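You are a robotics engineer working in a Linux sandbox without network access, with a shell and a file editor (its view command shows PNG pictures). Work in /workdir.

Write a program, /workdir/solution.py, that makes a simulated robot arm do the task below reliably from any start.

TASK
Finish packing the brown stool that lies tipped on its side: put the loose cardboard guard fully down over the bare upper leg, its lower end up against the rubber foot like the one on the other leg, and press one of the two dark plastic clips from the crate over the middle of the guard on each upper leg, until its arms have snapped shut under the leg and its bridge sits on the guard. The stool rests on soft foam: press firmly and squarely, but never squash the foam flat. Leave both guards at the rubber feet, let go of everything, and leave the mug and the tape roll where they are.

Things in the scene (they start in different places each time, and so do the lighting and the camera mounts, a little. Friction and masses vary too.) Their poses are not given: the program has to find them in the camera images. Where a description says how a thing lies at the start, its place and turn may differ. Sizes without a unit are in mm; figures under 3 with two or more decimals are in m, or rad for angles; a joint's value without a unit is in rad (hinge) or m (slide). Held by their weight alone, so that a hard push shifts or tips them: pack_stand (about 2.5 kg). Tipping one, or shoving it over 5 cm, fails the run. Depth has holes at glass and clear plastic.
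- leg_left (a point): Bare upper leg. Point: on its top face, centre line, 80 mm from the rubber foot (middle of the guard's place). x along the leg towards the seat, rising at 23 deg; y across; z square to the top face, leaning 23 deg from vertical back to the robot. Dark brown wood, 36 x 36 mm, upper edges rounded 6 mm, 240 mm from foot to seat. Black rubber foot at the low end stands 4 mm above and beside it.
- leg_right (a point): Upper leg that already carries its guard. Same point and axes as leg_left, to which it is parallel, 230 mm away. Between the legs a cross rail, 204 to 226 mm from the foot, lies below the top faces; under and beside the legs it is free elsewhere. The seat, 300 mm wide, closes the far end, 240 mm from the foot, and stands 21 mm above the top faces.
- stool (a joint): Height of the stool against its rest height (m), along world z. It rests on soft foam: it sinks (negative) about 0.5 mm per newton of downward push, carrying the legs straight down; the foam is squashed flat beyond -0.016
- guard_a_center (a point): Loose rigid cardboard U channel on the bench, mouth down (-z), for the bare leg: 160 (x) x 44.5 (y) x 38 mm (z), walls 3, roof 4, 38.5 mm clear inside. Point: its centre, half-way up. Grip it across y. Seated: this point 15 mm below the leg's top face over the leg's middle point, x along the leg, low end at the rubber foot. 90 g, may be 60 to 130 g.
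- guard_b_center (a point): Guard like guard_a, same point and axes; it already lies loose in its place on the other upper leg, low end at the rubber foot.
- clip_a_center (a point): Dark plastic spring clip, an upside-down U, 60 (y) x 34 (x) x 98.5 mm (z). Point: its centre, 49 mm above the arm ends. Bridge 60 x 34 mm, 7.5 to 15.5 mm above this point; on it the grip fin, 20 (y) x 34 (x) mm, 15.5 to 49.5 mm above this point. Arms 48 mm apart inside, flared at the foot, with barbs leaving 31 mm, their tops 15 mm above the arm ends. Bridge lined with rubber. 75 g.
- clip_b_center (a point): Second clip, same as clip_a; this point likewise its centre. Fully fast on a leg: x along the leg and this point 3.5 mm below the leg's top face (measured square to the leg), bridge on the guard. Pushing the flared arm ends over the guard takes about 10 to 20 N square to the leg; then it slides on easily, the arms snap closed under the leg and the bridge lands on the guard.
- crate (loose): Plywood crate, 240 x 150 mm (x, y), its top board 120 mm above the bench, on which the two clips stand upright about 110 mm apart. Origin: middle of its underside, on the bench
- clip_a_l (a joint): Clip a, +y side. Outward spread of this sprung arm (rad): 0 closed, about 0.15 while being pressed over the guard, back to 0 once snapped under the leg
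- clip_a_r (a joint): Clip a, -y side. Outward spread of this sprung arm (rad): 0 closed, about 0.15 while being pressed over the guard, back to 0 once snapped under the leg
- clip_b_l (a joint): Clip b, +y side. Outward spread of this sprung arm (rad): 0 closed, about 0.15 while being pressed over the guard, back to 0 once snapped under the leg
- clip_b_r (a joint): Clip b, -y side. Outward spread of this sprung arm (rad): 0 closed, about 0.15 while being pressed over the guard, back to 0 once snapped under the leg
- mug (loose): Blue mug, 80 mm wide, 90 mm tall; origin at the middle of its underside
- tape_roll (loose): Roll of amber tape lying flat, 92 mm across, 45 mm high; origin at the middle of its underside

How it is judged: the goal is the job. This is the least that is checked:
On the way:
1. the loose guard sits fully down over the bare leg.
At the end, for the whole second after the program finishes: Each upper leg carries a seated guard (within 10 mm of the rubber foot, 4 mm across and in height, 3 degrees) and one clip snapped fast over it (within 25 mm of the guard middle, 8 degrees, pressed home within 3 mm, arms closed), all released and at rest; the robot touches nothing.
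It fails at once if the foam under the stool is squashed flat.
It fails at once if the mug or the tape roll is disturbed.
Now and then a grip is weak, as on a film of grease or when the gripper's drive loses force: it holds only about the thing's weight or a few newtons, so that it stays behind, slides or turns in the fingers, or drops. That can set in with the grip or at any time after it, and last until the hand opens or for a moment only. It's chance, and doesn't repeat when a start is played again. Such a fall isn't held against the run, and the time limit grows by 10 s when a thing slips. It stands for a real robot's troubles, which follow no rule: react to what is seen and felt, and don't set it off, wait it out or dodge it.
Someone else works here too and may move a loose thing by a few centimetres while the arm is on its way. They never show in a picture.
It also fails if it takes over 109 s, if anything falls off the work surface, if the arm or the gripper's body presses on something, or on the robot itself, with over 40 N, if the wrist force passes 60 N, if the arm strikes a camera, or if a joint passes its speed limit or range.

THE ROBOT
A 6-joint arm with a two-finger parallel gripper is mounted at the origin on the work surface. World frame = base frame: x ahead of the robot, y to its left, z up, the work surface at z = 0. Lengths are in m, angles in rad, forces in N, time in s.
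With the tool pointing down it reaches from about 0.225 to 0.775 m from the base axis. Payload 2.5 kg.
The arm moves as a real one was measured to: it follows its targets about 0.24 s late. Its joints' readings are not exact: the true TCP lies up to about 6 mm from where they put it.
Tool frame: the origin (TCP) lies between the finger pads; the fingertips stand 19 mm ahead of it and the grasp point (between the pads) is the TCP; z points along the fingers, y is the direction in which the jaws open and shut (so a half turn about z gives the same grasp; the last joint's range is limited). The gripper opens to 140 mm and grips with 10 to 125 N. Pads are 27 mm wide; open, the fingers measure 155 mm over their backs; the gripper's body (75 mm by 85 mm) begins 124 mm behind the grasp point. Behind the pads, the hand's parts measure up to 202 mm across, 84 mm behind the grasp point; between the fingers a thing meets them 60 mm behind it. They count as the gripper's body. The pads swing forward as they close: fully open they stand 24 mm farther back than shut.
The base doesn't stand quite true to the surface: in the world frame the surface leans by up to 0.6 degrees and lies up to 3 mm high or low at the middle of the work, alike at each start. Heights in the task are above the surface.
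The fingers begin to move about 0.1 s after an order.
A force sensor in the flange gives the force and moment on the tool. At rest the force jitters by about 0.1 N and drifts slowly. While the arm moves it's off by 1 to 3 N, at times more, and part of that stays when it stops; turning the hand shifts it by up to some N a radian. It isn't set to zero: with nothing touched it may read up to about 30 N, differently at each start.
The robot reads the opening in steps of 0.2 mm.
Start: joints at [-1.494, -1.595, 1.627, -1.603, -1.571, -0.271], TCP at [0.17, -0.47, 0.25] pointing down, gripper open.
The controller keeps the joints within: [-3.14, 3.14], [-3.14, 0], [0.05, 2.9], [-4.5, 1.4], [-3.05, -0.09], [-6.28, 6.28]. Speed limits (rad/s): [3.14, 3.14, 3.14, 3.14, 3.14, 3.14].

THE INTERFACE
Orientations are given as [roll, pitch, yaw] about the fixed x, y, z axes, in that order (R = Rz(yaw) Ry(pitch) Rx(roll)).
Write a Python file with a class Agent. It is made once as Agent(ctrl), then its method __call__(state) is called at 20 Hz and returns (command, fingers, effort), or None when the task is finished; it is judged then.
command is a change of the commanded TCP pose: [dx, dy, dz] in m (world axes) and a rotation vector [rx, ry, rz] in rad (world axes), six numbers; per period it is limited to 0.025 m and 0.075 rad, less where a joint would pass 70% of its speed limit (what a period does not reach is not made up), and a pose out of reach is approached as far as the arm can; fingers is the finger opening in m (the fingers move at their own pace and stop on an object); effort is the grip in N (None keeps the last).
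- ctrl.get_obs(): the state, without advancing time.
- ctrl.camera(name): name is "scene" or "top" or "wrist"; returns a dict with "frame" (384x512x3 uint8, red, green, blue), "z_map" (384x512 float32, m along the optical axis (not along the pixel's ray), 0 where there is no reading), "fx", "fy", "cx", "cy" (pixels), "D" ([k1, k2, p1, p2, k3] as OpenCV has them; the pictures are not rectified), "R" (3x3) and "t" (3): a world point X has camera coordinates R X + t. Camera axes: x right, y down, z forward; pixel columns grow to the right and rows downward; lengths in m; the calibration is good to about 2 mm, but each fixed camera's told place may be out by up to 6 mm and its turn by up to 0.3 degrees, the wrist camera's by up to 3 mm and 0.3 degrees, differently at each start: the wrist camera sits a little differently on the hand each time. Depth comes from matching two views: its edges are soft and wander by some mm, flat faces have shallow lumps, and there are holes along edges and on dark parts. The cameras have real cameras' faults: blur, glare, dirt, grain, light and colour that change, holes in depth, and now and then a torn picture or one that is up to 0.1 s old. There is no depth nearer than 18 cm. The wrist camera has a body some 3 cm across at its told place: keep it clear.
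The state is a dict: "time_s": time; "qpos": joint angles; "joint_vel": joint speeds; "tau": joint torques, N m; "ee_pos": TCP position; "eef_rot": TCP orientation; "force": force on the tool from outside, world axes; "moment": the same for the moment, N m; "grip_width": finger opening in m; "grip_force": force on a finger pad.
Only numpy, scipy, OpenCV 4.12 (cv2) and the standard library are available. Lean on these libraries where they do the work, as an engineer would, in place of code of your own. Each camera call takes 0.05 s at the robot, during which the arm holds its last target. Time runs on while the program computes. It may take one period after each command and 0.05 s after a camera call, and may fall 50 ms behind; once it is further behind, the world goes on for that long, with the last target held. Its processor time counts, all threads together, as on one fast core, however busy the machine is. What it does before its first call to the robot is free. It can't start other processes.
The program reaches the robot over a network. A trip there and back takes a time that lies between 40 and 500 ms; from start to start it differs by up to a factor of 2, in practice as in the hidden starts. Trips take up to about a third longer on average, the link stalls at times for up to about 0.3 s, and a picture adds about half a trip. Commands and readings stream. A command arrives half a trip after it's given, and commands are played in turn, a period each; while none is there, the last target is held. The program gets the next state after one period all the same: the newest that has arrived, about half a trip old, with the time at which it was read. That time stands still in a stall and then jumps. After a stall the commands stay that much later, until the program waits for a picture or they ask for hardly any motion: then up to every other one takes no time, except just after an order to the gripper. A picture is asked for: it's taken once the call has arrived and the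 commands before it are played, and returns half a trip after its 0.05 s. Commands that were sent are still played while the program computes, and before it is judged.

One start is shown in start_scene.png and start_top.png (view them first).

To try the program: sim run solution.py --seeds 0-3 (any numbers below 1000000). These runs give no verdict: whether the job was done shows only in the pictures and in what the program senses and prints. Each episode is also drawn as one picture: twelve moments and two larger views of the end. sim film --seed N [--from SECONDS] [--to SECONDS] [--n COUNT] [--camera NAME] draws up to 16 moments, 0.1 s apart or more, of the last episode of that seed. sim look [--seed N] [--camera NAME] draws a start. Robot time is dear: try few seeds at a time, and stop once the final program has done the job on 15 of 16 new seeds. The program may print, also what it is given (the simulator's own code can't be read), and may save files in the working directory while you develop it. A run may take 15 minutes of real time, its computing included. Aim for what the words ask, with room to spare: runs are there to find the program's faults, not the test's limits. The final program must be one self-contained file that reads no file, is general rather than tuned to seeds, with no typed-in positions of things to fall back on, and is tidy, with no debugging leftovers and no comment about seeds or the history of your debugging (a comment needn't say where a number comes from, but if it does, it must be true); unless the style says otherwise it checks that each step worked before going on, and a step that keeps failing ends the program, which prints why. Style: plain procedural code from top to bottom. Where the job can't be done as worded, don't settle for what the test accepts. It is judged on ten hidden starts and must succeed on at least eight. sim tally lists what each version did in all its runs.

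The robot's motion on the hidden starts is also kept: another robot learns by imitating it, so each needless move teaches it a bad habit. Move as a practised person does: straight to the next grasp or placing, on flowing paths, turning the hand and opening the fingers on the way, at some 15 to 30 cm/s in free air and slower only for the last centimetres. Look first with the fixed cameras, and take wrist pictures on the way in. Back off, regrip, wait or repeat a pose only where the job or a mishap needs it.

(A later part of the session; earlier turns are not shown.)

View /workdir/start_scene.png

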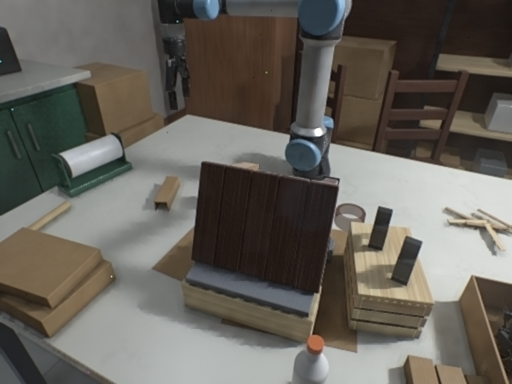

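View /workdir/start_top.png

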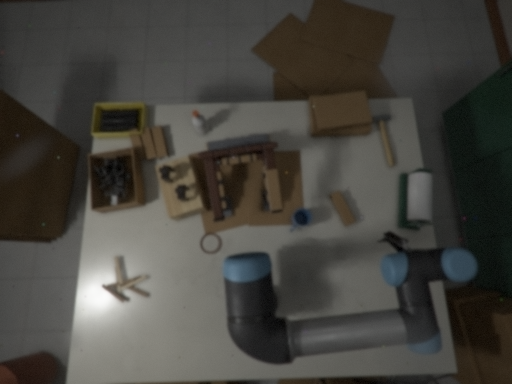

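View /workdir/dev/a.png

```text
seed 3: stopped at 109.01 s: out of time (109.01 s, 1.68 s of it while the program computed)
  peaks (forces smoothed over 0.04 s; joint_speed as a share of its limit): {'wrist_N': 30.49, 'joint_speed': 0.5}; upsets: ['guard_a was moved 25 mm at 2.2 s']
  printed:
    log 3952
    36.6 s: the guard would not go onto the leg
    89.9 s: the guard would not go onto the leg
seed 3 drawn, picture: /workdir/pics/film_15_3.png
1 run
   14.05 press [ 81.5 115.1   0.9] [ 83.4 115.    2.4] [ 7.1 -0.2 18.5] Fz 19.8 w 43.0 g 43
   14.15 press [ 81.5 115.1   0.8] [ 83.4 115.    2.4] [ 6.8  0.  18.4] Fz 19.6 w 43.0 g 43
   14.26 press [ 81.5 115.1   0.8] [ 83.4 115.    2.4] [ 6.7  0.1 18.5] Fz 19.6 w 43.0 g 43
   14.36 press [ 81.5 115.1   0.9] [ 83.4 115.    2.4] [ 6.8  0.  18.5] Fz 19.7 w 43.0 g 43
   14.46 press [ 81.5 115.1   0.8] [ 83.4 115.    2.4] [ 6.8 -0.1 18.2] Fz 19.4 w 43.0 g 43
   14.56 press [ 81.5 115.1   0.6] [ 83.4 115.    2.4] [ 6.6  0.  17.9] Fz 19.0 w 43.0 g 43
   14.64 press [ 81.5 115.1   0.8] [ 83.4 115.    2.4] [ 6.3 -0.2 18.5] Fz 19.5 w 43.0 g 43
   14.76 press [ 81.5 115.1   0.7] [ 83.4 115.    2.4] [ 6.2  0.1 18.5] Fz 19.4 w 43.0 g 43
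   14.84 press [ 81.5 115.1   0.6] [ 83.4 115.    2.3] [ 5.6 -0.1 18.6] Fz 19.3 w 43.0 g 43
   14.93 press [ 81.5 115.1   0.8] [ 83.4 115.    2.3] [ 6.3  0.  18.9] Fz 19.9 w 43.0 g 43
   14.93 press [ 81.5 115.1   0.8] [ 83.4 115.    2.3] [ 6.3  0.  18.9] Fz 19.9 w 43.0 g 43
   15.16 press [ 81.5 115.1   0.9] [ 83.4 115.    2.3] [ 6.2 -0.2 19.1] Fz 20.0 w 43.0 g 43
   15.25 press [ 81.5 115.1   1. ] [ 83.4 115.    2.2] [ 6.1  0.2 19.4] Fz 20.3 w 43.0 g 43
   15.35 press [ 81.5 115.1   0.7] [ 83.4 115.    2.2] [ 6.2 -0.2 18.9] Fz 19.8 w 43.0 g 43
   15.45 press [ 81.5 115.1   0.8] [ 83.4 115.    2.3] [ 6.3 -0.4 18.8] Fz 19.8 w 43.0 g 43
   15.54 press [ 81.5 115.1   0.7] [ 83.4 115.    2.4] [ 6.9 -0.6 18.2] Fz 19.4 w 43.0 g 43
   15.64 press [ 81.5 115.1   0.8] [ 83.4 115.    2.4] [ 7.  -0.3 18.3] Fz 19.6 w 43.0 g 43
   15.76 press [ 81.5 115.1   0.8] [ 83.4 115.    2.4] [ 7.1 -0.6 18.2] Fz 19.5 w 43.0 g 43
   15.85 press [ 81.5 115.1   0.9] [ 83.4 115.    2.3] [ 7.  -0.4 18.7] Fz 19.9 w 43.0 g 43
   15.93 press [ 81.5 115.1   1. ] [ 83.4 115.    2.3] [ 6.9 -0.6 19. ] Fz 20.1 w 43.0 g 43
   16.05 press [ 81.5 115.1   0.8] [ 83.4 115.    2.3] [ 7.2 -0.7 18.2] Fz 19.6 w 43.0 g 43
   16.15 press [ 81.5 115.1   0.8] [ 83.4 115.    2.4] [ 7.4 -0.6 18.3] Fz 19.7 w 43.0 g 43
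   16.25 press [ 81.5 115.1   0.9] [ 83.4 115.    2.4] [ 7.3 -0.7 18.4] Fz 19.8 w 43.0 g 43
   16.35 press [ 81.5 115.1   0.9] [ 83.4 115.    2.4] [ 7.4 -0.6 18.3] Fz 19.8 w 43.0 g 43
   16.46 press [ 81.5 115.1   0.9] [ 83.4 115.    2.4] [ 7.1 -0.6 18.6] Fz 19.9 w 43.0 g 43
   16.55 press [ 81.5 115.1   0.9] [ 83.4 115.    2.4] [ 7.2 -0.8 18.3] Fz 19.7 w 43.0 g 43
16.61 press -> False
18.04 see_held_part (True, ([ -2.1,  -0.1,  6.4, -180. ,  13.5, -179.9])) cpu 0.17
18.04 see_stool (np.True_, ([425.9, -41.5, 182.1, -0.9, -24.1,  2.3])) cpu 0.04
19.55 see_held_part (True, ([ -2. ,  -0.1,  6.5, -180. ,  13.5, -179.9])) cpu 0.01
19.55 see_stool (np.True_, ([425.5, -41.7, 183.3, -0.9, -23.8,  2.4])) cpu 0.04
   20.36 press [ 85.4 114.9  23.8] [ 86.4 114.8  41.6] [-0.6  1.4 -0.2] Fz -0.5 w 43.0 g 42
   20.47 press [ 85.4 114.9  22.8] [ 85.8 114.9  32.4] [-0.7  0.1 -0.5] Fz -0.7 w 43.0 g 42
   20.57 press [ 85.4 114.9  19.8] [ 85.6 115.   27.3] [-2.9  1.9  7.2] Fz 5.4 w 43.0 g 43
   20.67 press [ 85.4 114.9  19.2] [ 85.6 115.1  25.3] [-3.6  1.9 10.4] Fz 8.0 w 43.0 g 43
   20.77 press [ 85.3 114.9  19. ] [ 85.8 115.1  24.5] [-4.3  2.5 12.1] Fz 9.3 w 43.0 g 43
   20.86 press [ 85.1 114.9  17.4] [ 86.  115.1  23.1] [-1.3  1.6 11.6] Fz 10.0 w 43.0 g 43
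   20.96 press [ 85.  115.   16.4] [ 86.1 115.1  21.7] [ 0.1  3.  12.5] Fz 11.5 w 43.0 g 43
   21.05 press [ 84.9 115.   15.8] [ 86.2 115.1  20.9] [ 0.8  2.4 12.9] Fz 12.1 w 43.0 g 43
   21.14 press [ 84.9 115.   15.8] [ 86.3 115.1  20. ] [ 1.2  2.8 14.5] Fz 13.7 w 43.0 g 43
   21.27 press [ 84.7 115.   14.6] [ 86.3 115.1  18.8] [ 1.9  2.6 14.4] Fz 13.8 w 43.0 g 44
   21.36 press [ 84.7 115.   14.3] [ 86.3 115.1  18.1] [ 3.3  2.5 14.8] Fz 14.9 w 43.0 g 44
   21.46 press [ 84.6 115.   14.3] [ 86.3 115.1  17.5] [ 4.2  2.  15.5] Fz 15.9 w 43.0 g 44
   21.56 press [ 84.6 115.   13.9] [ 86.3 115.1  17. ] [ 3.4  2.5 16.3] Fz 16.3 w 43.0 g 44
   21.67 press [ 84.5 115.   13. ] [ 86.3 115.1  16.5] [ 4.2  2.4 15. ] Fz 15.4 w 43.0 g 44
   21.76 press [ 84.5 115.   13.4] [ 86.3 115.1  16.1] [ 4.3  2.5 16.9] Fz 17.1 w 43.0 g 44
   21.87 press [ 84.5 115.   13.1] [ 86.3 115.1  15.7] [ 4.8  2.5 16.9] Fz 17.4 w 43.0 g 44
   21.97 press [ 84.4 115.   12.9] [ 86.3 115.2  15.4] [ 5.3  3.  17.1] Fz 17.7 w 43.0 g 44
   22.07 press [ 84.4 115.1  12.7] [ 86.2 115.2  15.2] [ 5.1  3.1 17. ] Fz 17.5 w 43.0 g 44
   22.16 press [ 84.4 115.1  12.3] [ 86.3 115.1  15.1] [ 5.1  2.3 16.4] Fz 17.0 w 43.0 g 44
   22.27 press [ 84.4 115.1  12.6] [ 86.2 115.1  14.9] [ 5.3  2.8 17.5] Fz 18.1 w 43.0 g 44
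   22.37 press [ 84.4 115.1  12.4] [ 86.3 115.2  14.7] [ 6.1  2.7 17. ] Fz 18.0 w 43.0 g 44
   22.45 press [ 84.4 115.1  12.4] [ 86.2 115.2  14.5] [ 5.2  2.7 18. ] Fz 18.5 w 43.0 g 44
   22.57 press [ 84.3 115.1  12.2] [ 86.2 115.2  14.4] [ 6.9  2.8 17. ] Fz 18.3 w 43.0 g 44
   22.67 press [ 84.3 115.1  12.2] [ 86.3 115.2  14.3] [ 6.3  2.6 17.4] Fz 18.4 w 43.0 g 44
   22.74 press [ 84.3 115.1  12.2] [ 86.2 115.2  14.3] [ 6.6  2.4 17.4] Fz 18.6 w 43.0 g 44
   22.87 press [ 84.3 115.1  11.8] [ 86.2 115.2  14.1] [ 5.7  2.7 17.2] Fz 18.0 w 43.0 g 44
   22.97 press [ 84.3 115.1  12. ] [ 86.2 115.2  14. ] [ 6.2  2.4 17.7] Fz 18.7 w 43.0 g 44
   23.05 press [ 84.3 115.1  12. ] [ 86.3 115.2  14. ] [ 7.3  2.2 17.1] Fz 18.6 w 43.0 g 44
   23.17 press [ 84.3 115.1  11.6] [ 86.2 115.2  13.9] [ 6.8  2.8 16.9] Fz 18.2 w 43.0 g 44
   23.25 press [ 84.3 115.2  11.7] [ 86.2 115.2  13.8] [ 6.7  2.8 17.3] Fz 18.4 w 43.0 g 44
   23.36 press [ 84.3 115.2  11.7] [ 86.2 115.2  13.8] [ 7.2  2.5 17.2] Fz 18.6 w 43.0 g 44
   23.46 press [ 84.3 115.2  11.7] [ 86.2 115.2  13.7] [ 6.9  2.5 17.4] Fz 18.7 w 43.0 g 44
   23.56 press [ 84.3 115.2  11.7] [ 86.3 115.2  13.6] [ 7.5  2.8 17.2] Fz 18.7 w 43.0 g 44
   23.67 press [ 84.2 115.2  11.3] [ 86.3 115.2  13.6] [ 7.1  2.3 16.6] Fz 18.0 w 43.0 g 44
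   23.76 press [ 84.2 115.2  11.3] [ 86.3 115.2  13.6] [ 7.1  2.7 16.7] Fz 18.1 w 43.0 g 44
   23.87 press [ 84.3 115.2  11.6] [ 86.2 115.2  13.5] [ 7.2  2.4 17.5] Fz 18.9 w 43.0 g 44
   23.96 press [ 84.2 115.2  11.4] [ 86.2 115.2  13.4] [ 6.7  2.2 17.7] Fz 18.8 w 43.0 g 44
   24.06 press [ 84.2 115.2  11.3] [ 86.2 115.2  13.3] [ 6.6  2.3 17.7] Fz 18.8 w 43.0 g 44
   24.14 press [ 84.2 115.2  11.3] [ 86.2 115.2  13.3] [ 6.8  2.2 17.4] Fz 18.7 w 43.0 g 44
   24.25 press [ 84.2 115.2  11.4] [ 86.2 115.2  13.3] [ 6.5  2.2 17.8] Fz 18.9 w 43.0 g 44
   24.37 press [ 84.2 115.2  11.5] [ 86.2 115.2  13.3] [ 6.5  2.5 18. ] Fz 19.1 w 43.0 g 44
   24.46 press [ 84.2 115.2  11.4] [ 86.2 115.2  13.3] [ 6.5  2.6 17.9] Fz 18.9 w 43.0 g 44
   24.57 press [ 84.2 115.2  11.4] [ 86.2 115.2  13.3] [ 6.6  2.3 17.9] Fz 19.0 w 43.0 g 44
   24.67 press [ 84.2 115.2  11.5] [ 86.2 115.2  13.3] [ 6.9  2.  17.8] Fz 19.0 w 43.0 g 44
   24.77 press [ 84.2 115.2  11.3] [ 86.2 115.2  13.3] [ 6.6  2.1 17.6] Fz 18.7 w 43.0 g 44
   24.86 press [ 84.2 115.2  11.3] [ 86.2 115.2  13.3] [ 6.5  2.2 17.6] Fz 18.7 w 43.0 g 44
   24.97 press [ 84.2 115.3  11.3] [ 86.2 115.2  13.3] [ 6.6  2.2 17.5] Fz 18.7 w 43.0 g 44
   25.07 press [ 84.2 115.3  11.4] [ 86.2 115.2  13.3] [ 6.7  2.2 17.8] Fz 19.0 w 43.0 g 44
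   25.17 press [ 84.2 115.3  11.4] [ 86.2 115.2  13.2] [ 6.4  2.2 17.9] Fz 18.9 w 43.0 g 44
   25.26 press [ 84.2 115.3  11.1] [ 86.3 115.2  13.3] [ 7.3  1.9 16.9] Fz 18.4 w 43.0 g 44
   25.36 press [ 84.2 115.3  11.2] [ 86.3 115.2  13.3] [ 7.7  2.3 16.8] Fz 18.4 w 43.0 g 44
   25.47 press [ 84.2 115.3  11.2] [ 86.3 115.3  13.3] [ 7.6  2.5 16.8] Fz 18.4 w 43.0 g 44
   25.56 press [ 84.2 115.3  11.2] [ 86.3 115.2  13.3] [ 7.4  2.3 17. ] Fz 18.5 w 43.0 g 44
   25.67 press [ 84.2 115.3  11.2] [ 86.2 115.3  13.2] [ 7.4  2.  17.2] Fz 18.6 w 43.0 g 44
   25.76 press [ 84.2 115.3  11.4] [ 86.2 115.3  13.1] [ 7.2  2.3 17.9] Fz 19.2 w 43.0 g 44
   25.85 press [ 84.2 115.3  11.2] [ 86.2 115.3  13.1] [ 7.1  1.8 17.6] Fz 18.9 w 43.0 g 44
   25.94 press [ 84.2 115.3  11. ] [ 86.2 115.3  13.1] [ 6.9  1.9 17.3] Fz 18.6 w 43.0 g 44
   26.07 press [ 84.2 115.3  11. ] [ 86.2 115.3  13.1] [ 7.1  2.1 17.1] Fz 18.5 w 43.0 g 44
   26.17 press [ 84.2 115.3  11.2] [ 86.2 115.3  13.2] [ 7.3  2.3 17.3] Fz 18.8 w 43.0 g 44
   26.27 press [ 84.2 115.3  11.1] [ 86.2 115.3  13.1] [ 6.8  2.5 17.4] Fz 18.7 w 43.0 g 44
   26.37 press [ 84.2 115.3  11. ] [ 86.2 115.3  13.1] [ 6.7  2.2 17.3] Fz 18.5 w 43.0 g 44
   26.45 press [ 84.2 115.3  11. ] [ 86.2 115.3  13.1] [ 6.9  2.4 17.4] Fz 18.6 w 43.0 g 44
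   26.56 press [ 84.2 115.3  11. ] [ 86.2 115.3  13.1] [ 6.6  2.3 17.3] Fz 18.5 w 43.0 g 44
   26.66 press [ 84.2 115.3  11.2] [ 86.2 115.3  13. ] [ 7.   2.3 17.7] Fz 19.0 w 43.0 g 44
   26.76 press [ 84.2 115.3  11. ] [ 86.2 115.3  13. ] [ 6.8  2.2 17.3] Fz 18.6 w 43.0 g 44
   26.85 press [ 84.2 115.3  10.9] [ 86.2 115.3  13. ] [ 6.8  2.2 17.3] Fz 18.5 w 43.0 g 44
   26.97 press [ 84.2 115.3  11. ] [ 86.2 115.3  13. ] [ 6.7  2.2 17.5] Fz 18.7 w 43.0 g 44
   27.07 press [ 84.2 115.3  11.1] [ 86.2 115.3  13. ] [ 7.   1.6 17.5] Fz 18.8 w 43.0 g 44
   27.17 press [ 84.2 115.3  11. ] [ 86.2 115.3  13. ] [ 6.8  1.6 17.5] Fz 18.7 w 43.0 g 44
   27.27 press [ 84.2 115.3  11.2] [ 86.2 115.3  12.9] [ 7.   1.5 17.9] Fz 19.2 w 43.0 g 44
27.32 press -> False
28.67 see_held_part (True, ([ -3.9,  0. ,  5.3, -180. ,  19.6, -179.9])) cpu 0.18
28.67 see_stool (np.True_, ([427.9, -40.9, 184. , -0.9, -23.7,  2.2])) cpu 0.05
   29.67 press [ 86.9 115.   23.3] [ 87.6 114.8  40.3] [0.6 0.1 0.1] Fz 0.3 w 43.0 g 43
   29.77 press [ 86.9 115.   22.3] [ 87.2 114.9  31.3] [-0.1  0.6  0.7] Fz 0.6 w 43.0 g 43
   29.87 press [ 86.9 115.   19.4] [ 87.  115.   26.7] [-3.6  1.3  7.7] Fz 5.6 w 43.0 g 44
   29.98 press [ 86.8 115.   18.7] [ 87.1 115.2  24.8] [-3.   1.7 10.7] Fz 8.6 w 43.0 g 44
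   30.07 press [ 86.9 115.   19. ] [ 87.3 115.2  23.9] [-2.8  1.5 13.3] Fz 11.1 w 43.0 g 44
   30.18 press [ 86.6 115.   17.4] [ 87.5 115.2  22.3] [-0.5  1.3 13.3] Fz 12.0 w 43.0 g 44
   30.27 press [ 86.5 115.   16.3] [ 87.6 115.2  21.2] [-0.3  1.7 13.5] Fz 12.2 w 43.0 g 44
   30.37 press [ 86.4 115.   15.6] [ 87.7 115.2  20.5] [ 0.7  1.8 13.2] Fz 12.3 w 43.0 g 44
   30.47 press [ 86.3 115.   15.1] [ 87.7 115.2  19.6] [ 1.3  1.1 13.7] Fz 13.1 w 43.0 g 45
   30.57 press [ 86.2 115.   14.2] [ 87.7 115.3  18.6] [ 2.2  1.6 13.7] Fz 13.4 w 43.0 g 45
   30.68 press [ 86.2 115.   14.3] [ 87.8 115.3  17.9] [ 2.7  2.5 15.4] Fz 15.2 w 43.0 g 45
   30.77 press [ 86.1 115.1  14. ] [ 87.8 115.3  17.2] [ 3.7  2.  15.8] Fz 15.9 w 43.0 g 45
   30.87 press [ 86.  115.1  13.4] [ 87.7 115.3  16.6] [ 4.7  2.6 15.5] Fz 16.0 w 43.0 g 45
   30.96 press [ 86.1 115.1  13.7] [ 87.7 115.3  16.2] [ 3.9  2.7 17.5] Fz 17.6 w 43.0 g 45
   31.07 press [ 86.1 115.1  13.4] [ 87.8 115.3  16. ] [ 4.4  2.5 17. ] Fz 17.3 w 43.0 g 45
   31.18 press [ 86.  115.1  13.2] [ 87.8 115.3  15.7] [ 5.3  2.3 16.8] Fz 17.5 w 43.0 g 45
   31.27 press [ 86.  115.1  13.1] [ 87.7 115.3  15.6] [ 4.9  2.2 17. ] Fz 17.6 w 43.0 g 45
   31.37 press [ 85.9 115.1  12.4] [ 87.7 115.3  15.4] [ 5.4  2.4 15.8] Fz 16.6 w 43.0 g 45
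   31.47 press [ 85.9 115.1  12.3] [ 87.7 115.3  15.1] [ 6.1  2.6 15.8] Fz 16.9 w 43.0 g 45
   31.57 press [ 85.9 115.1  12.6] [ 87.7 115.3  15. ] [ 5.5  2.5 17.1] Fz 17.8 w 43.0 g 45
   31.67 press [ 85.9 115.1  12.4] [ 87.7 115.3  14.8] [ 6.6  2.3 16.6] Fz 17.8 w 43.0 g 45
   31.77 press [ 85.9 115.1  12.4] [ 87.7 115.3  14.6] [ 5.9  2.1 17.5] Fz 18.4 w 43.0 g 45
   31.87 press [ 85.9 115.1  12.4] [ 87.7 115.3  14.5] [ 5.5  2.2 18. ] Fz 18.6 w 43.0 g 45
   31.98 press [ 85.9 115.1  12.1] [ 87.7 115.3  14.3] [ 5.9  2.7 17.3] Fz 18.2 w 43.0 g 45
   32.07 press [ 85.9 115.1  12.1] [ 87.7 115.3  14.3] [ 5.8  2.7 17.4] Fz 18.2 w 43.0 g 45
   32.17 press [ 85.8 115.1  11.9] [ 87.7 115.3  14.3] [ 7.   2.4 16.5] Fz 17.9 w 43.0 g 45
   32.27 press [ 85.8 115.1  11.8] [ 87.7 115.3  14.2] [ 6.1  2.4 16.9] Fz 17.9 w 43.0 g 45
   32.38 press [ 85.8 115.2  11.8] [ 87.7 115.3  14.1] [ 5.3  1.8 17.5] Fz 18.1 w 43.0 g 45
   32.47 press [ 85.8 115.2  11.9] [ 87.7 115.3  14. ] [ 5.4  2.4 17.7] Fz 18.4 w 43.0 g 45
   32.57 press [ 85.8 115.2  11.8] [ 87.7 115.3  13.9] [ 4.9  1.9 18.1] Fz 18.5 w 43.0 g 46
   32.66 press [ 85.8 115.2  11.6] [ 87.7 115.3  13.8] [ 5.4  1.4 17.4] Fz 18.1 w 43.0 g 45
   32.77 press [ 85.8 115.2  11.7] [ 87.7 115.3  13.7] [ 5.7  1.6 17.8] Fz 18.6 w 43.0 g 46
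   32.87 press [ 85.8 115.2  11.6] [ 87.7 115.3  13.7] [ 5.3  1.  17.6] Fz 18.3 w 43.0 g 46
   32.97 press [ 85.8 115.2  11.6] [ 87.7 115.3  13.7] [ 5.7  1.5 17.8] Fz 18.6 w 43.0 g 46
   33.08 press [ 85.8 115.2  11.6] [ 87.6 115.3  13.6] [ 5.6  1.9 18. ] Fz 18.7 w 43.0 g 46
   33.17 press [ 85.8 115.2  11.8] [ 87.6 115.3  13.6] [ 5.9  1.8 18.2] Fz 19.0 w 43.0 g 46
   33.27 press [ 85.8 115.2  11.6] [ 87.7 115.3  13.6] [ 5.7  1.9 17.8] Fz 18.6 w 43.0 g 46
   33.36 press [ 85.8 115.2  11.8] [ 87.7 115.3  13.6] [ 5.8  1.6 18.2] Fz 19.0 w 43.0 g 46
   33.47 press [ 85.8 115.2  11.8] [ 87.6 115.3  13.6] [ 5.6  1.5 18.3] Fz 19.0 w 43.0 g 46
   33.57 press [ 85.8 115.2  11.6] [ 87.6 115.3  13.6] [ 5.9  1.5 18. ] Fz 18.8 w 43.0 g 46
   33.67 press [ 85.8 115.2  11.4] [ 87.6 115.3  13.6] [ 5.5  1.7 17.6] Fz 18.3 w 43.0 g 46
   33.77 press [ 85.8 115.2  11.5] [ 87.7 115.3  13.6] [ 5.3  1.9 17.7] Fz 18.3 w 43.0 g 46
   33.88 press [ 85.8 115.2  11.6] [ 87.7 115.3  13.6] [ 5.1  1.8 18. ] Fz 18.5 w 43.0 g 46
   33.97 press [ 85.8 115.2  11.5] [ 87.7 115.3  13.6] [ 6.8  1.9 17.4] Fz 18.6 w 43.0 g 46
   34.07 press [ 85.8 115.2  11.4] [ 87.7 115.3  13.5] [ 6.5  1.7 17.3] Fz 18.4 w 43.0 g 46
   34.17 press [ 85.8 115.2  11.5] [ 87.7 115.3  13.5] [ 6.2  2.  17.7] Fz 18.7 w 43.0 g 46
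   34.27 press [ 85.7 115.2  11.3] [ 87.7 115.3  13.4] [ 6.5  2.1 17.4] Fz 18.5 w 43.0 g 46
   34.37 press [ 85.7 115.2  11.3] [ 87.7 115.3  13.4] [ 6.6  2.1 17.4] Fz 18.5 w 43.0 g 46
   34.47 press [ 85.8 115.2  11.4] [ 87.7 115.3  13.4] [ 6.7  2.3 17.5] Fz 18.7 w 43.0 g 46
   34.58 press [ 85.7 115.2  11.3] [ 87.7 115.3  13.3] [ 6.5  2.1 17.5] Fz 18.6 w 43.0 g 46
   34.67 press [ 85.7 115.2  11.3] [ 87.7 115.3  13.3] [ 6.2  1.9 17.6] Fz 18.6 w 43.0 g 46
   34.77 press [ 85.7 115.2  11.1] [ 87.7 115.3  13.3] [ 6.5  1.9 17.2] Fz 18.3 w 43.0 g 46
   34.87 press [ 85.7 115.2  11.2] [ 87.7 115.3  13.2] [ 6.4  1.9 17.5] Fz 18.6 w 43.0 g 46
   34.98 press [ 85.8 115.2  11.3] [ 87.6 115.3  13.2] [ 6.4  2.3 17.9] Fz 18.9 w 43.0 g 46
   35.08 press [ 85.7 115.2  11.1] [ 87.7 115.3  13.2] [ 7.1  2.1 17. ] Fz 18.4 w 43.0 g 46
   35.17 press [ 85.7 115.2  11. ] [ 87.7 115.3  13.2] [ 7.2  2.3 16.8] Fz 18.2 w 43.0 g 46
   35.27 press [ 85.7 115.2  11. ] [ 87.7 115.3  13.2] [ 7.1  2.  16.8] Fz 18.2 w 43.0 g 46
< truncated lines 170-328 >
...ress [ 44.3 115.3  14.9] [ 44.9 115.4  13.7] [ 1.   1.9 27.5] Fz 25.6 w 43.2 g 42
   68.61 press [ 44.3 115.3  15. ] [ 44.9 115.4  13.8] [ 1.2  2.1 27.5] Fz 25.7 w 43.2 g 42
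   68.71 press [ 44.3 115.3  14.8] [ 44.9 115.4  13.8] [ 1.1  1.7 27.1] Fz 25.3 w 43.2 g 42
   68.82 press [ 44.3 115.3  14.7] [ 44.9 115.4  13.8] [ 1.2  1.6 27. ] Fz 25.2 w 43.2 g 42
   68.92 press [ 44.3 115.3  14.8] [ 44.9 115.4  13.8] [ 1.4  1.5 27. ] Fz 25.3 w 43.2 g 42
   69.02 press [ 44.3 115.3  15. ] [ 44.9 115.4  13.7] [ 1.3  1.7 27.5] Fz 25.7 w 43.2 g 42
   69.12 press [ 44.3 115.3  15. ] [ 44.9 115.4  13.7] [ 1.   1.5 27.7] Fz 25.7 w 43.2 g 42
   69.22 press [ 44.3 115.3  14.7] [ 44.9 115.4  13.7] [ 1.1  1.7 27. ] Fz 25.2 w 43.2 g 42
   69.31 press [ 44.2 115.3  14.6] [ 44.9 115.4  13.8] [ 1.1  1.7 26.6] Fz 24.8 w 43.2 g 42
   69.41 press [ 44.3 115.3  14.8] [ 44.9 115.4  13.8] [ 1.5  1.5 26.8] Fz 25.2 w 43.2 g 42
   69.50 press [ 44.3 115.3  14.9] [ 44.9 115.4  13.8] [ 1.3  1.4 27.3] Fz 25.5 w 43.2 g 42
69.55 press -> False
72.03 see_held_part (True, ([ 40. ,  0.1,  6.4, -180. ,  0.7, 179.9])) cpu 0.02
72.03 see_stool (np.True_, ([447.9, -38. , 187.2, -0.6, -23.6,  0.7])) cpu 0.04
   72.83 press [ 44.9 115.2  22.9] [ 43.7 115.   38.8] [ 0.4 -0.3 -0.3] Fz -0.1 w 43.0 g 39
   72.94 press [ 44.9 115.2  21.7] [ 43.6 115.1  29.2] [-0.9  0.1  2.2] Fz 1.6 w 43.0 g 40
   73.04 press [ 44.8 115.2  18.4] [ 43.8 115.3  24. ] [-1.2  1.5 11.8] Fz 10.3 w 43.0 g 40
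   73.13 press [ 44.7 115.2  17.3] [ 44.  115.4  22.1] [-1.9  1.9 13.6] Fz 11.7 w 43.0 g 41
   73.23 press [ 44.7 115.2  17.5] [ 44.3 115.4  21. ] [-1.7  2.5 16.7] Fz 14.6 w 43.0 g 41
   73.33 press [ 44.6 115.2  16.8] [ 44.5 115.4  19.2] [-0.4  1.9 19.3] Fz 17.5 w 43.2 g 41
   73.44 press [ 44.5 115.2  16. ] [ 44.7 115.4  17.6] [-0.5  1.9 21.4] Fz 19.4 w 43.2 g 41
   73.53 press [ 44.5 115.2  15.9] [ 44.8 115.4  16.8] [ 0.2  2.3 22.9] Fz 21.1 w 43.2 g 41
   73.63 press [ 44.5 115.2  16.2] [ 44.9 115.4  16.2] [ 1.4  2.4 24.5] Fz 23.0 w 43.2 g 41
   73.72 press [ 44.4 115.2  15.8] [ 44.9 115.4  15.6] [ 0.9  3.  25. ] Fz 23.3 w 43.2 g 41
   73.84 press [ 44.4 115.3  15.4] [ 44.9 115.4  15.1] [ 1.5  3.1 25.2] Fz 23.7 w 43.2 g 42
   73.93 press [ 44.4 115.3  15.2] [ 44.9 115.4  14.9] [ 0.8  2.8 25.4] Fz 23.6 w 43.2 g 42
   74.03 press [ 44.4 115.3  15.2] [ 44.9 115.4  14.8] [ 1.   3.3 25.7] Fz 23.9 w 43.2 g 42
   74.13 press [ 44.4 115.3  15.3] [ 44.9 115.4  14.6] [ 1.2  3.5 26.4] Fz 24.6 w 43.2 g 42
   74.24 press [ 44.3 115.3  15. ] [ 44.9 115.4  14.3] [ 1.5  2.8 26.2] Fz 24.5 w 43.2 g 42
   74.33 press [ 44.4 115.3  15.2] [ 44.9 115.4  14.2] [ 1.5  2.7 26.9] Fz 25.3 w 43.2 g 42
   74.42 press [ 44.4 115.3  15.3] [ 44.9 115.4  14.1] [ 1.8  2.4 27.2] Fz 25.6 w 43.2 g 42
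   74.52 press [ 44.4 115.4  15.3] [ 44.9 115.4  14.1] [ 1.7  2.5 27.2] Fz 25.6 w 43.2 g 42
   74.63 press [ 44.4 115.4  15.2] [ 44.9 115.4  14. ] [ 1.7  2.4 27.2] Fz 25.6 w 43.2 g 42
   74.74 press [ 44.4 115.4  15.3] [ 44.9 115.5  14.1] [ 1.6  2.2 27.3] Fz 25.6 w 43.2 g 42
   74.83 press [ 44.4 115.4  15.5] [ 44.9 115.5  14.1] [ 1.5  2.1 27.9] Fz 26.1 w 43.2 g 42
   74.93 press [ 44.4 115.4  15.2] [ 44.9 115.5  14.1] [ 1.5  1.8 27.3] Fz 25.5 w 43.2 g 42
   75.04 press [ 44.4 115.4  15.3] [ 44.9 115.5  14.1] [ 1.4  2.1 27.4] Fz 25.6 w 43.2 g 42
   75.14 press [ 44.4 115.4  15.2] [ 44.9 115.5  14.1] [ 1.7  2.2 26.8] Fz 25.2 w 43.2 g 42
   75.23 press [ 44.3 115.4  15.1] [ 44.9 115.5  14.2] [ 1.8  2.1 26.7] Fz 25.1 w 43.2 g 42
   75.34 press [ 44.3 115.4  15.1] [ 44.9 115.5  14.1] [ 1.8  2.1 26.7] Fz 25.1 w 43.2 g 42
   75.42 press [ 44.3 115.4  15.1] [ 44.9 115.5  14.1] [ 1.8  2.1 26.8] Fz 25.2 w 43.2 g 42
   75.54 press [ 44.3 115.4  15.1] [ 44.9 115.5  14.1] [ 1.4  2.2 27.1] Fz 25.3 w 43.2 g 42
   75.63 press [ 44.3 115.4  15.1] [ 44.9 115.5  14. ] [ 1.5  2.  27.1] Fz 25.4 w 43.2 g 42
   75.72 press [ 44.3 115.4  15.1] [ 44.9 115.5  14.1] [ 1.4  2.1 27. ] Fz 25.2 w 43.2 g 42
   75.83 press [ 44.4 115.4  15.2] [ 44.9 115.5  14.1] [ 1.6  2.1 27.1] Fz 25.4 w 43.2 g 42
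   75.93 press [ 44.3 115.4  15.1] [ 44.9 115.5  14. ] [ 1.1  2.1 27.2] Fz 25.4 w 43.2 g 42
   76.03 press [ 44.3 115.4  15.2] [ 44.9 115.5  14. ] [ 1.3  1.8 27.3] Fz 25.5 w 43.2 g 42
   76.14 press [ 44.3 115.4  15.1] [ 44.9 115.5  14. ] [ 1.4  2.  27.1] Fz 25.4 w 43.2 g 42
   76.23 press [ 44.3 115.4  15.1] [ 44.9 115.5  14. ] [ 1.3  1.8 27.1] Fz 25.3 w 43.2 g 42
   76.33 press [ 44.4 115.4  15.2] [ 44.9 115.5  14. ] [ 1.5  1.9 27.3] Fz 25.5 w 43.2 g 42
   76.44 press [ 44.3 115.4  15.1] [ 44.9 115.5  14. ] [ 1.2  1.8 27.3] Fz 25.5 w 43.2 g 42
   76.53 press [ 44.4 115.4  15.2] [ 44.9 115.5  14. ] [ 1.3  2.1 27.5] Fz 25.7 w 43.2 g 42
   76.64 press [ 44.3 115.4  15.1] [ 44.9 115.5  14. ] [ 1.1  1.9 27.4] Fz 25.5 w 43.2 g 42
   76.72 press [ 44.4 115.4  15.4] [ 44.9 115.5  14. ] [ 1.7  2.1 27.8] Fz 26.1 w 43.2 g 42
   76.83 press [ 44.4 115.4  15.3] [ 44.9 115.5  14. ] [ 1.4  2.2 27.6] Fz 25.8 w 43.2 g 42
   76.93 press [ 44.4 115.4  15.2] [ 44.9 115.5  14. ] [ 1.3  2.  27.3] Fz 25.5 w 43.2 g 42
   77.03 press [ 44.3 115.4  15.1] [ 44.9 115.5  14.1] [ 1.3  2.  27.1] Fz 25.3 w 43.2 g 42
   77.14 press [ 44.4 115.4  15.4] [ 44.9 115.5  14.1] [ 1.5  2.  27.5] Fz 25.8 w 43.2 g 42
   77.23 press [ 44.4 115.4  15.4] [ 44.9 115.5  14.1] [ 1.6  2.2 27.6] Fz 25.9 w 43.2 g 42
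   77.33 press [ 44.3 115.4  15.1] [ 44.9 115.5  14. ] [ 1.4  2.  27. ] Fz 25.3 w 43.2 g 42
   77.44 press [ 44.4 115.4  15.2] [ 44.9 115.5  14.1] [ 1.3  1.7 27.3] Fz 25.6 w 43.2 g 42
   77.53 press [ 44.3 115.4  15.1] [ 44.9 115.5  14.1] [ 1.6  1.6 26.8] Fz 25.2 w 43.2 g 42
   77.63 press [ 44.3 115.4  15.1] [ 44.9 115.5  14.1] [ 1.3  1.8 27.1] Fz 25.3 w 43.2 g 42
   77.72 press [ 44.3 115.4  15.1] [ 44.9 115.5  14.1] [ 1.3  1.7 26.9] Fz 25.2 w 43.2 g 42
   77.83 press [ 44.4 115.4  15.2] [ 44.9 115.5  14.1] [ 1.2  1.8 27.3] Fz 25.5 w 43.2 g 42
   77.94 press [ 44.3 115.4  14.9] [ 44.9 115.5  14. ] [ 0.9  1.8 26.9] Fz 25.0 w 43.2 g 42
   78.04 press [ 44.3 115.4  15.1] [ 44.9 115.5  14. ] [ 1.3  1.7 27.1] Fz 25.3 w 43.2 g 42
   78.13 press [ 44.3 115.4  14.9] [ 44.9 115.5  14. ] [ 0.7  1.7 26.9] Fz 24.9 w 43.2 g 42
   78.24 press [ 44.3 115.4  14.9] [ 44.9 115.5  14. ] [ 0.4  1.7 27.3] Fz 25.1 w 43.2 g 42
   78.34 press [ 44.4 115.4  15.2] [ 44.9 115.5  13.9] [ 0.9  1.6 27.8] Fz 25.8 w 43.2 g 42
   78.44 press [ 44.3 115.4  15.1] [ 44.9 115.5  13.9] [ 1.   1.7 27.6] Fz 25.7 w 43.2 g 42
   78.53 press [ 44.3 115.4  14.9] [ 44.9 115.5  13.9] [ 0.9  1.6 27.1] Fz 25.2 w 43.2 g 42
   78.63 press [ 44.3 115.4  14.9] [ 44.9 115.5  13.9] [ 0.7  1.9 27.2] Fz 25.2 w 43.2 g 42
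   78.72 press [ 44.3 115.4  15. ] [ 44.9 115.5  14. ] [ 0.8  1.2 27.2] Fz 25.2 w 43.2 g 42
   78.84 press [ 44.3 115.4  15. ] [ 44.9 115.5  13.9] [ 0.2  1.5 27.7] Fz 25.4 w 43.2 g 42
   78.94 press [ 44.3 115.4  14.8] [ 44.9 115.5  13.8] [ 0.2  1.8 27.3] Fz 25.1 w 43.2 g 42
   79.04 press [ 44.3 115.4  14.9] [ 44.9 115.5  13.8] [ 0.1  1.7 27.6] Fz 25.3 w 43.2 g 42
   79.12 press [ 44.3 115.4  15.1] [ 44.9 115.5  13.8] [ 0.1  1.8 27.9] Fz 25.6 w 43.2 g 42
   79.23 press [ 44.3 115.4  15.1] [ 44.9 115.5  13.8] [ 0.5  1.6 28.1] Fz 25.9 w 43.2 g 42
   79.32 press [ 44.3 115.4  15. ] [ 44.9 115.5  13.8] [-0.   1.9 27.9] Fz 25.5 w 43.2 g 42
   79.44 press [ 44.3 115.4  15.1] [ 44.9 115.5  13.8] [ 0.7  2.1 27.8] Fz 25.7 w 43.2 g 42
   79.52 press [ 44.3 115.4  15. ] [ 44.9 115.5  13.9] [ 0.9  2.2 27.5] Fz 25.5 w 43.2 g 42
   79.63 press [ 44.3 115.4  15.1] [ 44.9 115.5  13.9] [ 0.4  2.4 27.8] Fz 25.6 w 43.2 g 42
   79.72 press [ 44.3 115.4  15.1] [ 44.9 115.5  13.9] [ 0.4  2.1 27.8] Fz 25.6 w 43.2 g 42
79.79 press -> False
82.14 see_held_part (True, ([ 40. ,  0.2,  6.4, -180. ,  0.7, 179.9])) cpu 0.01
82.14 see_stool (np.True_, ([451.4, -37.3, 186.2, -0.6, -23.7,  0.1])) cpu 0.04
   82.95 press [ 44.9 115.3  22.9] [ 44.2 115.1  39.1] [1.7 0.6 1.1] Fz 1.6 w 43.0 g 39
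   83.04 press [ 44.9 115.3  20.9] [ 43.9 115.1  30.6] [ 0.6  0.7 -0. ] Fz 0.2 w 43.0 g 39
   83.15 press [ 44.9 115.3  19.8] [ 43.8 115.4  24.4] [-1.9  2.5 11.8] Fz 10.0 w 43.0 g 40
   83.17 press [ 44.8 115.3  18.3] [ 43.9 115.4  23.8] [-0.7  2.6 11.9] Fz 10.6 w 43.0 g 40
   83.34 press [ 44.7 115.3  17.5] [ 44.3 115.5  21. ] [-0.5  2.5 16.6] Fz 14.9 w 43.0 g 41
   83.46 press [ 44.6 115.3  17.1] [ 44.4 115.5  20.2] [-0.3  2.5 17.6] Fz 16.0 w 43.0 g 41
   83.56 press [ 44.6 115.3  16.9] [ 44.6 115.5  19.1] [ 0.4  3.  19.7] Fz 18.1 w 43.2 g 41
   83.66 press [ 44.5 115.3  16.3] [ 44.8 115.5  17.8] [ 0.6  2.2 21.4] Fz 19.8 w 43.2 g 41
   83.76 press [ 44.5 115.3  16.2] [ 44.8 115.5  16.8] [ 0.8  3.4 23.4] Fz 21.7 w 43.2 g 41
   83.85 press [ 44.5 115.3  15.8] [ 44.9 115.5  16.2] [ 0.3  2.8 24.1] Fz 22.2 w 43.2 g 41
   83.89 press [ 44.5 115.3  15.9] [ 44.9 115.5  15.9] [ 0.9  2.2 24.6] Fz 22.9 w 43.2 g 41
   83.89 press [ 44.5 115.4  15.9] [ 44.9 115.5  15.9] [ 0.9  2.2 24.6] Fz 22.9 w 43.2 g 41
   84.15 press [ 44.4 115.4  15.8] [ 44.9 115.5  15.1] [ 1.9  2.9 25.8] Fz 24.4 w 43.2 g 42
   84.25 press [ 44.4 115.4  15.7] [ 44.9 115.5  15. ] [ 1.7  2.9 26. ] Fz 24.5 w 43.2 g 42
   84.35 press [ 44.4 115.4  15.7] [ 44.9 115.5  14.9] [ 2.2  3.2 26.1] Fz 24.8 w 43.2 g 42
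   84.45 press [ 44.4 115.4  15.7] [ 44.9 115.5  14.8] [ 2.3  3.1 26.3] Fz 25.0 w 43.2 g 42
   84.55 press [ 44.4 115.4  15.8] [ 44.9 115.5  14.6] [ 2.3  2.8 26.8] Fz 25.4 w 43.2 g 42
   84.66 press [ 44.4 115.4  15.7] [ 44.9 115.5  14.6] [ 2.2  2.9 26.9] Fz 25.5 w 43.2 g 42
   84.76 press [ 44.4 115.4  15.7] [ 44.9 115.5  14.5] [ 2.3  2.1 27.1] Fz 25.7 w 43.2 g 42
   84.86 press [ 44.4 115.4  15.7] [ 45.  115.5  14.5] [ 2.2  2.3 27. ] Fz 25.6 w 43.2 g 42
   84.95 press [ 44.4 115.5  15.8] [ 45.  115.6  14.5] [ 2.3  2.4 27. ] Fz 25.7 w 43.2 g 42
   85.04 press [ 44.4 115.5  15.7] [ 45.  115.6  14.5] [ 1.6  2.5 27.2] Fz 25.5 w 43.2 g 42
   85.16 press [ 44.4 115.5  15.8] [ 45.  115.6  14.5] [ 2.   2.3 27.2] Fz 25.7 w 43.2 g 42
   85.24 press [ 44.4 115.5  15.7] [ 45.  115.6  14.5] [ 2.1  2.4 27. ] Fz 25.6 w 43.2 g 42
   85.33 press [ 44.5 115.5  15.9] [ 45.  115.6  14.5] [ 2.2  2.3 27.3] Fz 25.9 w 43.2 g 42
   85.45 press [ 44.5 115.5  15.8] [ 45.  115.6  14.6] [ 2.   2.4 27.2] Fz 25.7 w 43.2 g 42
   85.56 press [ 44.4 115.5  15.7] [ 45.  115.6  14.6] [ 1.7  2.3 27. ] Fz 25.4 w 43.2 g 42
   85.65 press [ 44.5 115.5  15.8] [ 45.  115.6  14.6] [ 2.3  2.  27. ] Fz 25.7 w 43.2 g 42
   85.75 press [ 44.4 115.5  15.8] [ 45.  115.6  14.6] [ 2.   2.3 27. ] Fz 25.5 w 43.2 g 42
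   85.84 press [ 44.4 115.5  15.8] [ 45.  115.6  14.6] [ 2.4  2.6 27. ] Fz 25.6 w 43.2 g 42
   85.95 press [ 44.5 115.5  16. ] [ 45.  115.6  14.6] [ 2.   1.8 27.6] Fz 26.0 w 43.2 g 42
   86.06 press [ 44.5 115.5  15.9] [ 45.  115.6  14.6] [ 2.3  2.2 27.3] Fz 25.9 w 43.2 g 42
   86.16 press [ 44.4 115.5  15.8] [ 45.  115.6  14.6] [ 2.4  2.2 26.8] Fz 25.5 w 43.2 g 42
   86.26 press [ 44.5 115.5  15.9] [ 45.  115.6  14.6] [ 2.1  2.2 27.2] Fz 25.7 w 43.2 g 42
   86.35 press [ 44.5 115.5  15.9] [ 45.  115.6  14.7] [ 2.6  2.  27. ] Fz 25.7 w 43.2 g 42
   86.42 press [ 44.5 115.5  15.9] [ 45.  115.6  14.7] [ 2.4  2.4 27.1] Fz 25.7 w 43.2 g 42
   86.56 press [ 44.5 115.5  15.9] [ 45.  115.6  14.6] [ 2.5  2.4 27.1] Fz 25.8 w 43.2 g 42
   86.65 press [ 44.4 115.5  15.7] [ 45.  115.6  14.6] [ 2.1  2.3 26.8] Fz 25.4 w 43.2 g 42
   86.76 press [ 44.4 115.5  15.7] [ 45.  115.6  14.7] [ 2.3  2.3 26.6] Fz 25.3 w 43.2 g 42
   86.84 press [ 44.4 115.5  15.7] [ 45.  115.6  14.7] [ 1.7  2.4 26.8] Fz 25.2 w 43.2 g 42
   86.95 press [ 44.4 115.6  15.8] [ 45.  115.6  14.6] [ 1.7  2.  27.1] Fz 25.5 w 43.2 g 42
   87.04 press [ 44.4 115.6  15.7] [ 45.  115.6  14.6] [ 2.1  1.9 26.9] Fz 25.5 w 43.2 g 42
   87.16 press [ 44.5 115.6  15.9] [ 45.  115.6  14.6] [ 1.9  1.9 27.4] Fz 25.9 w 43.2 g 42
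   87.26 press [ 44.4 115.6  15.8] [ 45.  115.6  14.6] [ 2.2  2.2 27. ] Fz 25.6 w 43.2 g 42
   87.35 press [ 44.4 115.6  15.7] [ 45.  115.6  14.6] [ 1.8  2.1 27.1] Fz 25.6 w 43.2 g 42
   87.45 press [ 44.4 115.6  15.6] [ 45.  115.6  14.6] [ 2.   2.  26.7] Fz 25.3 w 43.2 g 42
   87.55 press [ 44.5 115.6  15.9] [ 45.  115.6  14.6] [ 2.1  2.3 27.2] Fz 25.8 w 43.2 g 42
   87.65 press [ 44.4 115.6  15.7] [ 45.  115.6  14.6] [ 2.2  2.2 26.8] Fz 25.4 w 43.2 g 42
   87.75 press [ 44.5 115.6  15.8] [ 45.  115.6  14.6] [ 2.2  1.9 27.1] Fz 25.7 w 43.2 g 42
   87.86 press [ 44.4 115.6  15.6] [ 45.  115.6  14.6] [ 2.2  2.  26.6] Fz 25.3 w 43.2 g 42
   87.95 press [ 44.4 115.6  15.8] [ 45.  115.6  14.6] [ 2.2  2.  27.1] Fz 25.7 w 43.2 g 42
   88.06 press [ 44.4 115.6  15.4] [ 45.  115.6  14.5] [ 1.6  2.  26.5] Fz 24.8 w 43.2 g 42
   88.14 press [ 44.4 115.6  15.7] [ 44.9 115.6  14.5] [ 1.6  2.4 27.3] Fz 25.6 w 43.2 g 42
   88.25 press [ 44.4 115.6  15.6] [ 44.9 115.6  14.5] [ 1.8  2.5 27.1] Fz 25.5 w 43.2 g 42
   88.35 press [ 44.4 115.6  15.3] [ 44.9 115.6  14.4] [ 1.6  2.5 26.5] Fz 24.9 w 43.2 g 42
   88.35 press [ 44.4 115.6  15.3] [ 44.9 115.6  14.4] [ 1.6  2.5 26.5] Fz 24.9 w 43.2 g 42
   88.56 press [ 44.4 115.6  15.5] [ 44.9 115.6  14.4] [ 1.5  2.5 27. ] Fz 25.3 w 43.2 g 42
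   88.65 press [ 44.4 115.6  15.5] [ 44.9 115.6  14.4] [ 1.4  2.4 27. ] Fz 25.2 w 43.2 g 42
   88.73 press [ 44.4 115.6  15.5] [ 44.9 115.6  14.4] [ 1.2  2.1 27.4] Fz 25.5 w 43.2 g 42
   88.85 press [ 44.4 115.6  15.3] [ 44.9 115.6  14.3] [ 1.3  2.  26.8] Fz 25.1 w 43.2 g 42
   88.96 press [ 44.4 115.6  15.5] [ 44.9 115.6  14.3] [ 1.3  1.8 27.3] Fz 25.5 w 43.2 g 42
   89.05 press [ 44.4 115.6  15.5] [ 44.9 115.6  14.3] [ 1.5  1.9 27.3] Fz 25.6 w 43.2 g 42
   89.16 press [ 44.4 115.6  15.4] [ 44.9 115.6  14.3] [ 0.9  1.4 27.3] Fz 25.4 w 43.2 g 42
   89.25 press [ 44.4 115.6  15.5] [ 44.9 115.6  14.3] [ 1.2  2.1 27.5] Fz 25.6 w 43.2 g 42
   89.35 press [ 44.4 115.6  15.5] [ 44.9 115.6  14.3] [ 1.1  1.9 27.5] Fz 25.6 w 43.2 g 42
   89.45 press [ 44.4 115.6  15.5] [ 44.9 115.6  14.2] [ 0.7  2.2 27.8] Fz 25.7 w 43.2 g 42
   89.53 press [ 44.4 115.6  15.3] [ 44.9 115.6  14.2] [ 0.6  1.4 27.4] Fz 25.3 w 43.2 g 42
   89.66 press [ 44.4 115.6  15.4] [ 44.9 115.6  14.2] [ 0.5  2.  27.7] Fz 25.6 w 43.2 g 42
   89.76 press [ 44.4 115.6  15.4] [ 44.9 115.6  14.2] [ 0.9  2.  27.5] Fz 25.6 w 43.2 g 42
   89.86 press [ 44.4 115.6  15.4] [ 44.9 115.6  14.2] [ 0.8  1.8 27.6] Fz 25.6 w 43.2 g 42
89.91 press -> False
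   96.96 open_fingers [  -9.  -256.7 -172.6] [  -8.7 -256.9 -172.3] [ 6.1  1.6 14.7] Fz 15.9 w 43.0 g 41
   97.06 open_fingers [  -9.  -256.7 -172.6] [  -8.5 -257.2 -172.6] [ 8.3  3.4 25.6] Fz 26.8 w 43.2 g 42
   97.15 open_fingers [  -9.  -256.7 -172.6] [  -8.2 -257.5 -172.8] [ 7.2 -0.9 13.6] Fz 15.4 w 44.0 g 17
   97.26 open_fingers [  -9.  -256.7 -172.6] [  -9.9 -256.7 -174.7] [1.6 0.9 2.2] Fz 2.7 w 69.7 g 0
97.31 put_back -> None
99.03 locate (([ 548.6, -314.9,  22. ,  0. ,  0. , 153.3]), ([ 547.5, -313.9,  21.1,  0. ,  0. , 153.3])) cpu 0.03
99.03 search -> None
99.03 seating_error ('the guard sits [ -57.2 -390.7 -177.1] mm and 35.5 deg off', ([ -57.2, -390.7, -177.1,  10.6, -21.3, 151.4])) cpu 0.00
```

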